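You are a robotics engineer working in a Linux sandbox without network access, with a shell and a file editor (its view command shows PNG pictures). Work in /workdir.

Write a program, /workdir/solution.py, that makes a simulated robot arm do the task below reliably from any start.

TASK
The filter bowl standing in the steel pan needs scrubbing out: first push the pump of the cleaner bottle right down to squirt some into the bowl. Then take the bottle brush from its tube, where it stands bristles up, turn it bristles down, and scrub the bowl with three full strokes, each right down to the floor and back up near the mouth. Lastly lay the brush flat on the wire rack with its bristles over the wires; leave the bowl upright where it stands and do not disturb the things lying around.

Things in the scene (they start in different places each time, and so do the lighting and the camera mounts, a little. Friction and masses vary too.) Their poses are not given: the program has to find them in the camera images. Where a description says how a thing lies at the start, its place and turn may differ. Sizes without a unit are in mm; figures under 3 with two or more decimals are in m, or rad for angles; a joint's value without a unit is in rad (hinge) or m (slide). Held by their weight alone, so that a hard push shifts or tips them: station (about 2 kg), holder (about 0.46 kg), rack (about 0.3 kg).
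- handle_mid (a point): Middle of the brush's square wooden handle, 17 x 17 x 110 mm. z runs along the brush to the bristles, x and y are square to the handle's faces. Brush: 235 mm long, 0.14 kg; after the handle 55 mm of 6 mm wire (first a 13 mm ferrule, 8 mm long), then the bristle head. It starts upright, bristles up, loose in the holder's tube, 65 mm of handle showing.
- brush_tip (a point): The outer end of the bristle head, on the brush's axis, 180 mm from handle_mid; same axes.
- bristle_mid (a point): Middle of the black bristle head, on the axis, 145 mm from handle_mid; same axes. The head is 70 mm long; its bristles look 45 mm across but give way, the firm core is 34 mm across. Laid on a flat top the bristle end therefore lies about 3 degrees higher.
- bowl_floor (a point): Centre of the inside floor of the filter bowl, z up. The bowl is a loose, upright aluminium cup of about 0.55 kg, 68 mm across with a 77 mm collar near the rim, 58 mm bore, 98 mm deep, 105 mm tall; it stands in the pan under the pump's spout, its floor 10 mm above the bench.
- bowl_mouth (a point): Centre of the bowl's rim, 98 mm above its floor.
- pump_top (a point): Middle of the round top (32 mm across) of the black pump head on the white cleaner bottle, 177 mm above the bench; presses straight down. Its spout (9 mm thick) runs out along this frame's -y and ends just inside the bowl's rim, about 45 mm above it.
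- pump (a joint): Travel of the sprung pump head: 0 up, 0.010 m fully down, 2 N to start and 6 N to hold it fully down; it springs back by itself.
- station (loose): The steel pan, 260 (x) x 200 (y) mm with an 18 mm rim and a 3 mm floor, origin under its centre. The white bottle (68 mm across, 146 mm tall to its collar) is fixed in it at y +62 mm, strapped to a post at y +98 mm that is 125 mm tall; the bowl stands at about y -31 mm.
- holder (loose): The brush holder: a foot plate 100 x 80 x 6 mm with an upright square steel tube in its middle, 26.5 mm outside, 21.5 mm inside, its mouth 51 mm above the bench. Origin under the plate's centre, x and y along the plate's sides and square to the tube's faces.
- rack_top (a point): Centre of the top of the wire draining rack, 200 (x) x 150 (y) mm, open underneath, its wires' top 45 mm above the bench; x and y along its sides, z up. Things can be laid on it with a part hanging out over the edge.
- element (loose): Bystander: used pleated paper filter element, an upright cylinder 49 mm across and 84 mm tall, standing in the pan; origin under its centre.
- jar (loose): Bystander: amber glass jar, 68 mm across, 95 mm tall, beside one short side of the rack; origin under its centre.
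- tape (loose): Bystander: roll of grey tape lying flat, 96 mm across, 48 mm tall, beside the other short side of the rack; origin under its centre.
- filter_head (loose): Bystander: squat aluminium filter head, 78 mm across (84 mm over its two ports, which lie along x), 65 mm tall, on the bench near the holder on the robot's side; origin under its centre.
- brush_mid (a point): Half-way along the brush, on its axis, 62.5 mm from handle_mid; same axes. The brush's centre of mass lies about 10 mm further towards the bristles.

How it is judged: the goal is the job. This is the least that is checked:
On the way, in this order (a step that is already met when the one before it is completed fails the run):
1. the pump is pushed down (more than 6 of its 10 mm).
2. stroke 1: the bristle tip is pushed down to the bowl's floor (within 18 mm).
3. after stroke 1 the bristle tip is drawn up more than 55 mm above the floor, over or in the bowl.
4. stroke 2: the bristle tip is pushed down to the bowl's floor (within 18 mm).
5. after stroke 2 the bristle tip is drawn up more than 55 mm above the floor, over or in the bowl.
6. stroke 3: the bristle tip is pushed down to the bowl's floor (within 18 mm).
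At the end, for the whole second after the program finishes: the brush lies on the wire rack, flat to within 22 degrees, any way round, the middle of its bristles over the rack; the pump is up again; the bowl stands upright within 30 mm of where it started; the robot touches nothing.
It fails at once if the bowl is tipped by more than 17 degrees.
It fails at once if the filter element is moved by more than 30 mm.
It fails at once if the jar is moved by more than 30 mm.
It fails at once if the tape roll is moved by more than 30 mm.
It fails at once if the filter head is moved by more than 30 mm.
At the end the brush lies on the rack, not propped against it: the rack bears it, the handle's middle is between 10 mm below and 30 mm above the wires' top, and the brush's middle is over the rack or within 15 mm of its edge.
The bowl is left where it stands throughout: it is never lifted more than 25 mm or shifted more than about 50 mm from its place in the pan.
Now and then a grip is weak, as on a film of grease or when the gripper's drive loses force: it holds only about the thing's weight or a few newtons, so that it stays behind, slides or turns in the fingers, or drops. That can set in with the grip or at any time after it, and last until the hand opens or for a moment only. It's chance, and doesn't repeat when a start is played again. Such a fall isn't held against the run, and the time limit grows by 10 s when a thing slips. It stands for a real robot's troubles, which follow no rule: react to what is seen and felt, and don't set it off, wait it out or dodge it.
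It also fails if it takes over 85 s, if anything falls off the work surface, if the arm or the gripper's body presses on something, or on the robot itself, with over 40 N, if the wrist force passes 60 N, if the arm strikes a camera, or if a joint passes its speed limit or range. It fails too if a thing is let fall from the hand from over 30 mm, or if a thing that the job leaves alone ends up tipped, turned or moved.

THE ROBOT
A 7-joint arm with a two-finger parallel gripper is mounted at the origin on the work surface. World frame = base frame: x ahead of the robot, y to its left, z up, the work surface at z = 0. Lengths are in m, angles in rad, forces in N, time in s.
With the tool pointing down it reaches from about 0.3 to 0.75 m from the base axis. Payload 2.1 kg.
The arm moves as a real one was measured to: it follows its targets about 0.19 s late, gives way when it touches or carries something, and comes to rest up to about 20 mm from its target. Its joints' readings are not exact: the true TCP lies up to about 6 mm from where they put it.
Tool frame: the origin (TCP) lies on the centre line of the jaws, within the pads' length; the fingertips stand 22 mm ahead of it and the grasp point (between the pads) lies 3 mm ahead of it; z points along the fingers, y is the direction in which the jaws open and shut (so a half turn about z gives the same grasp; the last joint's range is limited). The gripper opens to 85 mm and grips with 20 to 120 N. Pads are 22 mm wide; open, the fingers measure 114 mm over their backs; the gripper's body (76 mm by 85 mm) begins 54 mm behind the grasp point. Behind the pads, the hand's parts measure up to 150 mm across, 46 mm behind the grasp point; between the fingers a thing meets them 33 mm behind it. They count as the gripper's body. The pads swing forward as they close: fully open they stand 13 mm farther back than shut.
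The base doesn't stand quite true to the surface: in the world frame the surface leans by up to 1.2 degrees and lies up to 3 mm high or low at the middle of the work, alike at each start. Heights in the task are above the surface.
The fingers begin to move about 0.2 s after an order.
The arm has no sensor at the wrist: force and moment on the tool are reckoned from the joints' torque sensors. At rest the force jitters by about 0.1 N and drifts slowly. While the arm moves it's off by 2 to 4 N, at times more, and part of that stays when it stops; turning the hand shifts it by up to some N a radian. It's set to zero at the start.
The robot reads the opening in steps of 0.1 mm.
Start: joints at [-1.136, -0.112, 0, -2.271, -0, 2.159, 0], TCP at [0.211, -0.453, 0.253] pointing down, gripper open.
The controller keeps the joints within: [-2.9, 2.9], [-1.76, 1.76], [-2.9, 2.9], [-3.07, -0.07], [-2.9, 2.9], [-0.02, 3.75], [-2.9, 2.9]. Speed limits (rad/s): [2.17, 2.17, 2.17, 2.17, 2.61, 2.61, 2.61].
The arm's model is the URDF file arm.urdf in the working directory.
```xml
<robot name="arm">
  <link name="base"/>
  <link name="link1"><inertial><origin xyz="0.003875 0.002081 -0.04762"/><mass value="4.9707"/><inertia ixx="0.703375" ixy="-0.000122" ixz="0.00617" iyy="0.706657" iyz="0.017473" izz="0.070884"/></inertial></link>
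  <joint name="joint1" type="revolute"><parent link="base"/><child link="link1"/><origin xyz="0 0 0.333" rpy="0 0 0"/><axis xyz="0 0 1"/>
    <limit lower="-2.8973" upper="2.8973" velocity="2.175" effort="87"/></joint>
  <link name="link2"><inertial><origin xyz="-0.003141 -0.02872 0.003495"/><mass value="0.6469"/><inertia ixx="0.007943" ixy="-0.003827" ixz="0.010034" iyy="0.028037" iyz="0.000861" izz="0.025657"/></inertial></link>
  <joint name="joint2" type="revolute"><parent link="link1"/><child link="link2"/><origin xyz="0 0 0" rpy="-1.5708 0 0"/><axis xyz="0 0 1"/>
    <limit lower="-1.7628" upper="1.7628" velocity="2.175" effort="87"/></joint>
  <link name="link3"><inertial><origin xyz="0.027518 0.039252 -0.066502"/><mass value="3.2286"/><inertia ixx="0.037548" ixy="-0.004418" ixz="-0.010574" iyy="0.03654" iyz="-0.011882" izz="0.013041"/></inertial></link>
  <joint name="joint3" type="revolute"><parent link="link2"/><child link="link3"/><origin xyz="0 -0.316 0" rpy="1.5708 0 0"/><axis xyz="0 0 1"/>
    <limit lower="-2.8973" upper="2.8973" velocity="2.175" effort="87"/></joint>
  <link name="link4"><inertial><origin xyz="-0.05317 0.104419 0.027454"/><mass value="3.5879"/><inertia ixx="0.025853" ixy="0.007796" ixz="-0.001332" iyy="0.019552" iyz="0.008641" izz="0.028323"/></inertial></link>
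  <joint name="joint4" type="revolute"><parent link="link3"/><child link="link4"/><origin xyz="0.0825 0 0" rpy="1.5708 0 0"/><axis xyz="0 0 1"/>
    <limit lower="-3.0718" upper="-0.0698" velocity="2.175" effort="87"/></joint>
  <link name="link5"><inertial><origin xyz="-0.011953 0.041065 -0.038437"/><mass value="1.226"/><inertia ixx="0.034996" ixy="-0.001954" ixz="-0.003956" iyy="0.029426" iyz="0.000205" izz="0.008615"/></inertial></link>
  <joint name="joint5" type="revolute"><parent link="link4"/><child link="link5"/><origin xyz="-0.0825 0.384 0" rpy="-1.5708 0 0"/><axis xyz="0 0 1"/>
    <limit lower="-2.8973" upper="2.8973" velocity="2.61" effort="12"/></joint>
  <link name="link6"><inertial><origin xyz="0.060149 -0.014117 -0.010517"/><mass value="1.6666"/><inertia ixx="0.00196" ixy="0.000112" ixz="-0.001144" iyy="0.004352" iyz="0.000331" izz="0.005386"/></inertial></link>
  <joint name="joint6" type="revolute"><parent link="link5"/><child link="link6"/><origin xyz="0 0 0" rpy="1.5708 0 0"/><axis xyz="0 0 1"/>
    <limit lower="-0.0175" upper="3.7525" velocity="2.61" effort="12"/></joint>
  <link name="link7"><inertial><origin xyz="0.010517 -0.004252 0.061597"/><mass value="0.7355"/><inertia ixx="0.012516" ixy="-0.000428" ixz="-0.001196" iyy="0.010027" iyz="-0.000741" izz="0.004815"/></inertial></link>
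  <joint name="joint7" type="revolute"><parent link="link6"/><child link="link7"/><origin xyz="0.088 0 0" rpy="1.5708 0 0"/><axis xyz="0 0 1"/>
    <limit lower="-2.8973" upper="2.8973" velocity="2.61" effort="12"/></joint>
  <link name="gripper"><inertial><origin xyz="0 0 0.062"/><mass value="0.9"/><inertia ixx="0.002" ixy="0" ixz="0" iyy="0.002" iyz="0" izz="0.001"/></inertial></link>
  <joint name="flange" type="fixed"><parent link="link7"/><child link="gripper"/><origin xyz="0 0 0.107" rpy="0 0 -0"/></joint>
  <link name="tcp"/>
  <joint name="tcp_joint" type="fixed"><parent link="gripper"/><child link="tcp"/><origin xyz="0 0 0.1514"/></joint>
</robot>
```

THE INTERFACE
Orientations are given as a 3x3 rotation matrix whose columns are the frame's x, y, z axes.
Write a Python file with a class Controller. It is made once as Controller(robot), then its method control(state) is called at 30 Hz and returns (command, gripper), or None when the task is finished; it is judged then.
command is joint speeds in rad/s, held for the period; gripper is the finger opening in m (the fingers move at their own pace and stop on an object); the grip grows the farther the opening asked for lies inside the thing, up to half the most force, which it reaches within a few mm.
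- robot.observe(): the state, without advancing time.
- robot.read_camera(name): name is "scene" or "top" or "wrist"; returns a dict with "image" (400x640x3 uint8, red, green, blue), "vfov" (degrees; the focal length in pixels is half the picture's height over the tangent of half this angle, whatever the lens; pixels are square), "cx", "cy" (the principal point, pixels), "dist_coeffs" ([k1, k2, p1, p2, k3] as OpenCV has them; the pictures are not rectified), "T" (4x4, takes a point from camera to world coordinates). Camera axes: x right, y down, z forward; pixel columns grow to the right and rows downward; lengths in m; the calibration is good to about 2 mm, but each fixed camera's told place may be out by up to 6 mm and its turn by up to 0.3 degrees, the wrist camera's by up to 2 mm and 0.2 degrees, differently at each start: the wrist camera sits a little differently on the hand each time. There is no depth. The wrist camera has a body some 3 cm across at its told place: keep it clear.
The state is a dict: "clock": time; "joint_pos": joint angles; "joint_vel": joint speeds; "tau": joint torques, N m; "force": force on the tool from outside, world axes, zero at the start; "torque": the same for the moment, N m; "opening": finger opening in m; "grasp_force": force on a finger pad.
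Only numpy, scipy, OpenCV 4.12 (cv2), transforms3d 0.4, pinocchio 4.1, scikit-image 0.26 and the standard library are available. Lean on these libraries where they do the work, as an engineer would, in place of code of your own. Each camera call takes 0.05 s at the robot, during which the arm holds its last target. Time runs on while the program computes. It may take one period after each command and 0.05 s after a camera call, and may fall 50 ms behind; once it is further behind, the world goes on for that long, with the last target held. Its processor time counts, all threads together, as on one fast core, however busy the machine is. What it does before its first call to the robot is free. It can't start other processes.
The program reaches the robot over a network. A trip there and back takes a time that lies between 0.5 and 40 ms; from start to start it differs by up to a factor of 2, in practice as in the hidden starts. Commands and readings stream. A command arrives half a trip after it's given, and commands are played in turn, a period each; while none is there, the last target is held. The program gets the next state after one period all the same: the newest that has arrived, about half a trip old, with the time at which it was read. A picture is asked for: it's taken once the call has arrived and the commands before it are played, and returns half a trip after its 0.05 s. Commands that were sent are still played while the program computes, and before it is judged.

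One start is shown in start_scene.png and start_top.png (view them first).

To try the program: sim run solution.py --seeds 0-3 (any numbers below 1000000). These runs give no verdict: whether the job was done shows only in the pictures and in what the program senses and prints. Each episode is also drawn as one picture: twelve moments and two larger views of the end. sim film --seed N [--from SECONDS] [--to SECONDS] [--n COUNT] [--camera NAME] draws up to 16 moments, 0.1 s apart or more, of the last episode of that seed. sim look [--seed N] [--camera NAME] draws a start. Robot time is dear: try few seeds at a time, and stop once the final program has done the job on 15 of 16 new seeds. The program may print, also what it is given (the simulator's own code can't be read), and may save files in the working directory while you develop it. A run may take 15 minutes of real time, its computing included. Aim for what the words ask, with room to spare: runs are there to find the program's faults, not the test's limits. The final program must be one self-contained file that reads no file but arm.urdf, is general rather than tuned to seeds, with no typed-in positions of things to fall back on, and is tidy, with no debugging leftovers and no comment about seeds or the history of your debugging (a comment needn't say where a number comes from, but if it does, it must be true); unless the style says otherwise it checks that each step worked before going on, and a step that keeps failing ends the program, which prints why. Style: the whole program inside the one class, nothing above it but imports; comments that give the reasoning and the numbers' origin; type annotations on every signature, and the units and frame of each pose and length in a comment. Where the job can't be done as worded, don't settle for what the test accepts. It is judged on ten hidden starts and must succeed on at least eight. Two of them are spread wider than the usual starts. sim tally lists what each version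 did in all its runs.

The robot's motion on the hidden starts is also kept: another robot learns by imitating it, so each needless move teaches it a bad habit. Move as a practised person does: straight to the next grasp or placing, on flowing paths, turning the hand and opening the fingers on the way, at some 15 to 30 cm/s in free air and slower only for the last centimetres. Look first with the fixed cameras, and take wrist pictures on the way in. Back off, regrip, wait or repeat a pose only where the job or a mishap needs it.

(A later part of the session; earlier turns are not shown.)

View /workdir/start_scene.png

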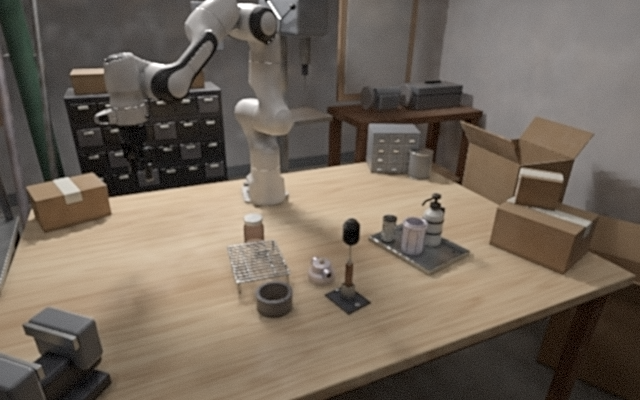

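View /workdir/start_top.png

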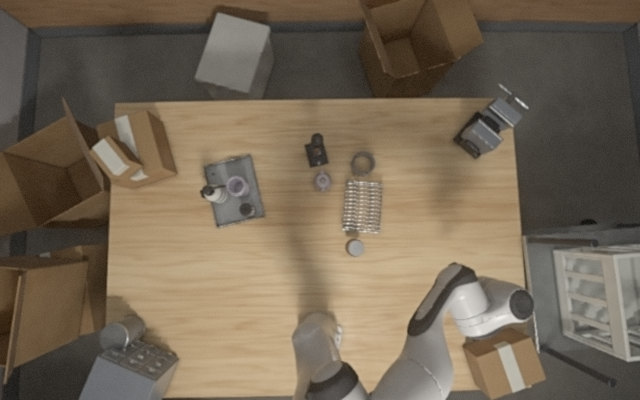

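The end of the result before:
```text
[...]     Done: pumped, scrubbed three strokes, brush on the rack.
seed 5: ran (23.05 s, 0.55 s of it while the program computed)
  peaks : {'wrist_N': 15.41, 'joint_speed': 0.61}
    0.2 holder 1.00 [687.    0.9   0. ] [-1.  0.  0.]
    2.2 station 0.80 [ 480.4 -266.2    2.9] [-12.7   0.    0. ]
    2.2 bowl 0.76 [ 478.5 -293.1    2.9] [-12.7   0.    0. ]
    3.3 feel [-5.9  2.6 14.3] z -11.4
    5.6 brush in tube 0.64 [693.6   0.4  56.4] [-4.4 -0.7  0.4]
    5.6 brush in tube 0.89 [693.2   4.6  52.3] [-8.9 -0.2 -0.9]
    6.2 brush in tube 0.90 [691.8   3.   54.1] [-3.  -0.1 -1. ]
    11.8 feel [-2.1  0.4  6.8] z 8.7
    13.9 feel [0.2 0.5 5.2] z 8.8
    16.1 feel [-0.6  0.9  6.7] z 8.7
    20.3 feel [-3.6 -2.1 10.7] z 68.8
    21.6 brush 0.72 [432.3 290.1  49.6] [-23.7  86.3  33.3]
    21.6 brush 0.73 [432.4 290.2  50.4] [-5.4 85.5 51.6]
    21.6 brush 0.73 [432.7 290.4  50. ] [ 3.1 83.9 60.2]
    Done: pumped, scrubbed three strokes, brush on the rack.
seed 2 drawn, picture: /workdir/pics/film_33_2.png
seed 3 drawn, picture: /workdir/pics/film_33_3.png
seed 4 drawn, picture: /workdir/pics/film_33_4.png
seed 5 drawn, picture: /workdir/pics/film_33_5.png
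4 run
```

View /workdir/pics/film_33_2.png

```bash
cd /workdir; awk '/^seed/{n=0} /held tip/{if(n++<4)print}' /tmp/out.txt; sim film --seed 3 --from 11.3 --to 12.5 --n 8 --camera wrist; sim film --seed 2 --from 12.4 --to 13.5 --n 8 --camera wrist; python dev/show.py 2
```

View /workdir/pics/m.png

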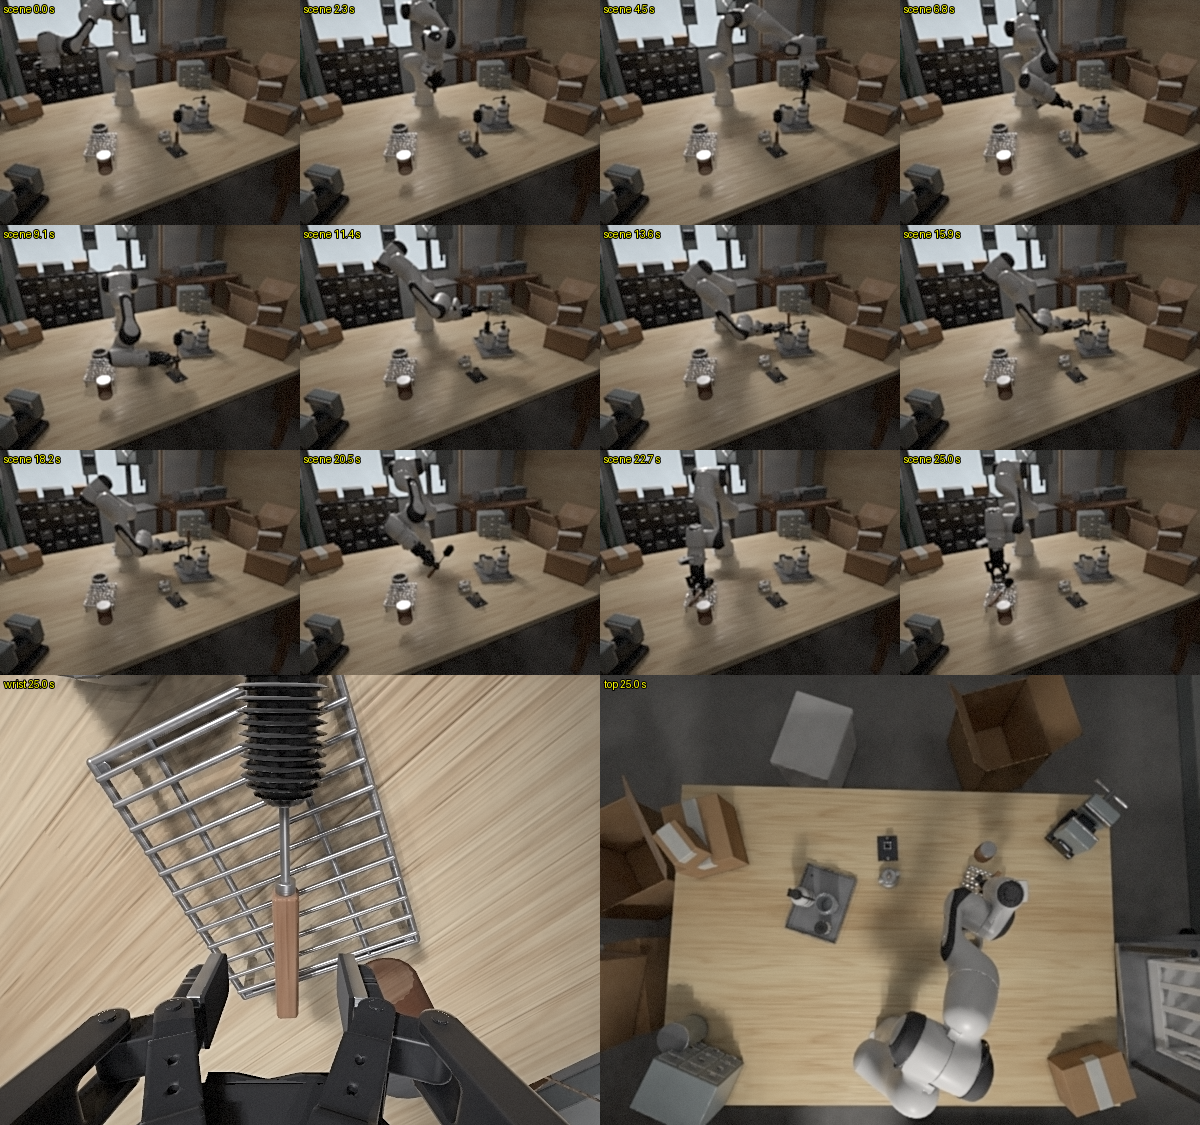

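```text
    10.3 held tip [-140.1    0.   -23.4] lean -12.9 open 16.5 gf 58 tipz 292.5 cpu 0.022
    11.0 held tip [-140.3    0.1  -23.9] lean -13.5 open 16.5 gf 59 tipz 191.2 cpu 0.022
    11.8 held tip [-140.4    0.7  -23.8] lean -13.3 open 16.5 gf 58 tipz 145.9 cpu 0.024
    14.3 held tip [-140.4    1.2  -24. ] lean -13.4 open 16.5 gf 58 tipz 93.0 cpu 0.031
    9.3 held tip [-140.5   -0.8  -11.5] lean -8.3 open 16.3 gf 59 tipz 327.9 cpu 0.024
    9.9 held tip [-140.8    0.   -10.4] lean -7.5 open 16.3 gf 59 tipz 241.5 cpu 0.021
    11.0 held tip [-140.8   -0.6  -11.1] lean -7.6 open 16.3 gf 59 tipz 151.1 cpu 0.025
    13.2 held tip [-140.8   -0.7  -11.2] lean -7.7 open 16.3 gf 59 tipz 94.8 cpu 0.025
    10.6 held tip [-140.5    0.2   -8.7] lean -7.6 open 16.3 gf 41 tipz 322.3 cpu 0.022
    11.2 held tip [-140.6    0.4   -7.9] lean -7.1 open 16.3 gf 41 tipz 220.2 cpu 0.029
    12.0 held tip [-140.9    0.6   -8.3] lean -7.6 open 16.3 gf 41 tipz 148.3 cpu 0.031
    14.3 held tip [-138.8    0.4   -8.8] lean -7.9 open 16.3 gf 40 tipz 95.5 cpu 0.028
    8.7 held tip [-141.4   -0.7  -10.9] lean -8.0 open 15.9 gf 60 tipz 326.0 cpu 0.025
    9.4 held tip [-141.5    0.   -10.6] lean -8.5 open 15.9 gf 60 tipz 248.4 cpu 0.024
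    10.4 held tip [-141.8   -0.    -9.7] lean -7.8 open 15.9 gf 60 tipz 154.1 cpu 0.021
    12.7 held tip [-141.8   -0.3  -10.1] lean -8.1 open 15.9 gf 60 tipz 96.0 cpu 0.025
picture: /workdir/pics/part_1_3.png
picture: /workdir/pics/part_2_2.png
Traceback (most recent call last):
  File "/workdir/dev/show.py", line 18, in <module>
    for k in ks: draw(I[k],V[k],sh,p)
                 ~~~~^^^^^^^^^^^^^^^^
  File "/workdir/dev/show.py", line 10, in draw
    for u in c._project(v,c._apply(p,c._outline(v,shape,p)[0])): cv2.circle(im,tuple((u*8).round().astype(int)),7,col,-1,cv2.LINE_AA,3)
                                     ~~~~~~~~~~^^^^^^^^^^^
  File "/workdir/solution.py", line 1039, in _outline
    keep &= ((np.linalg.norm(points[:, :2] - self.things["bowl"][:2, 3], axis=1) > 0.035)
                                             ~~~~~~~~~~~^^^^^^^^
KeyError: 'bowl'
```

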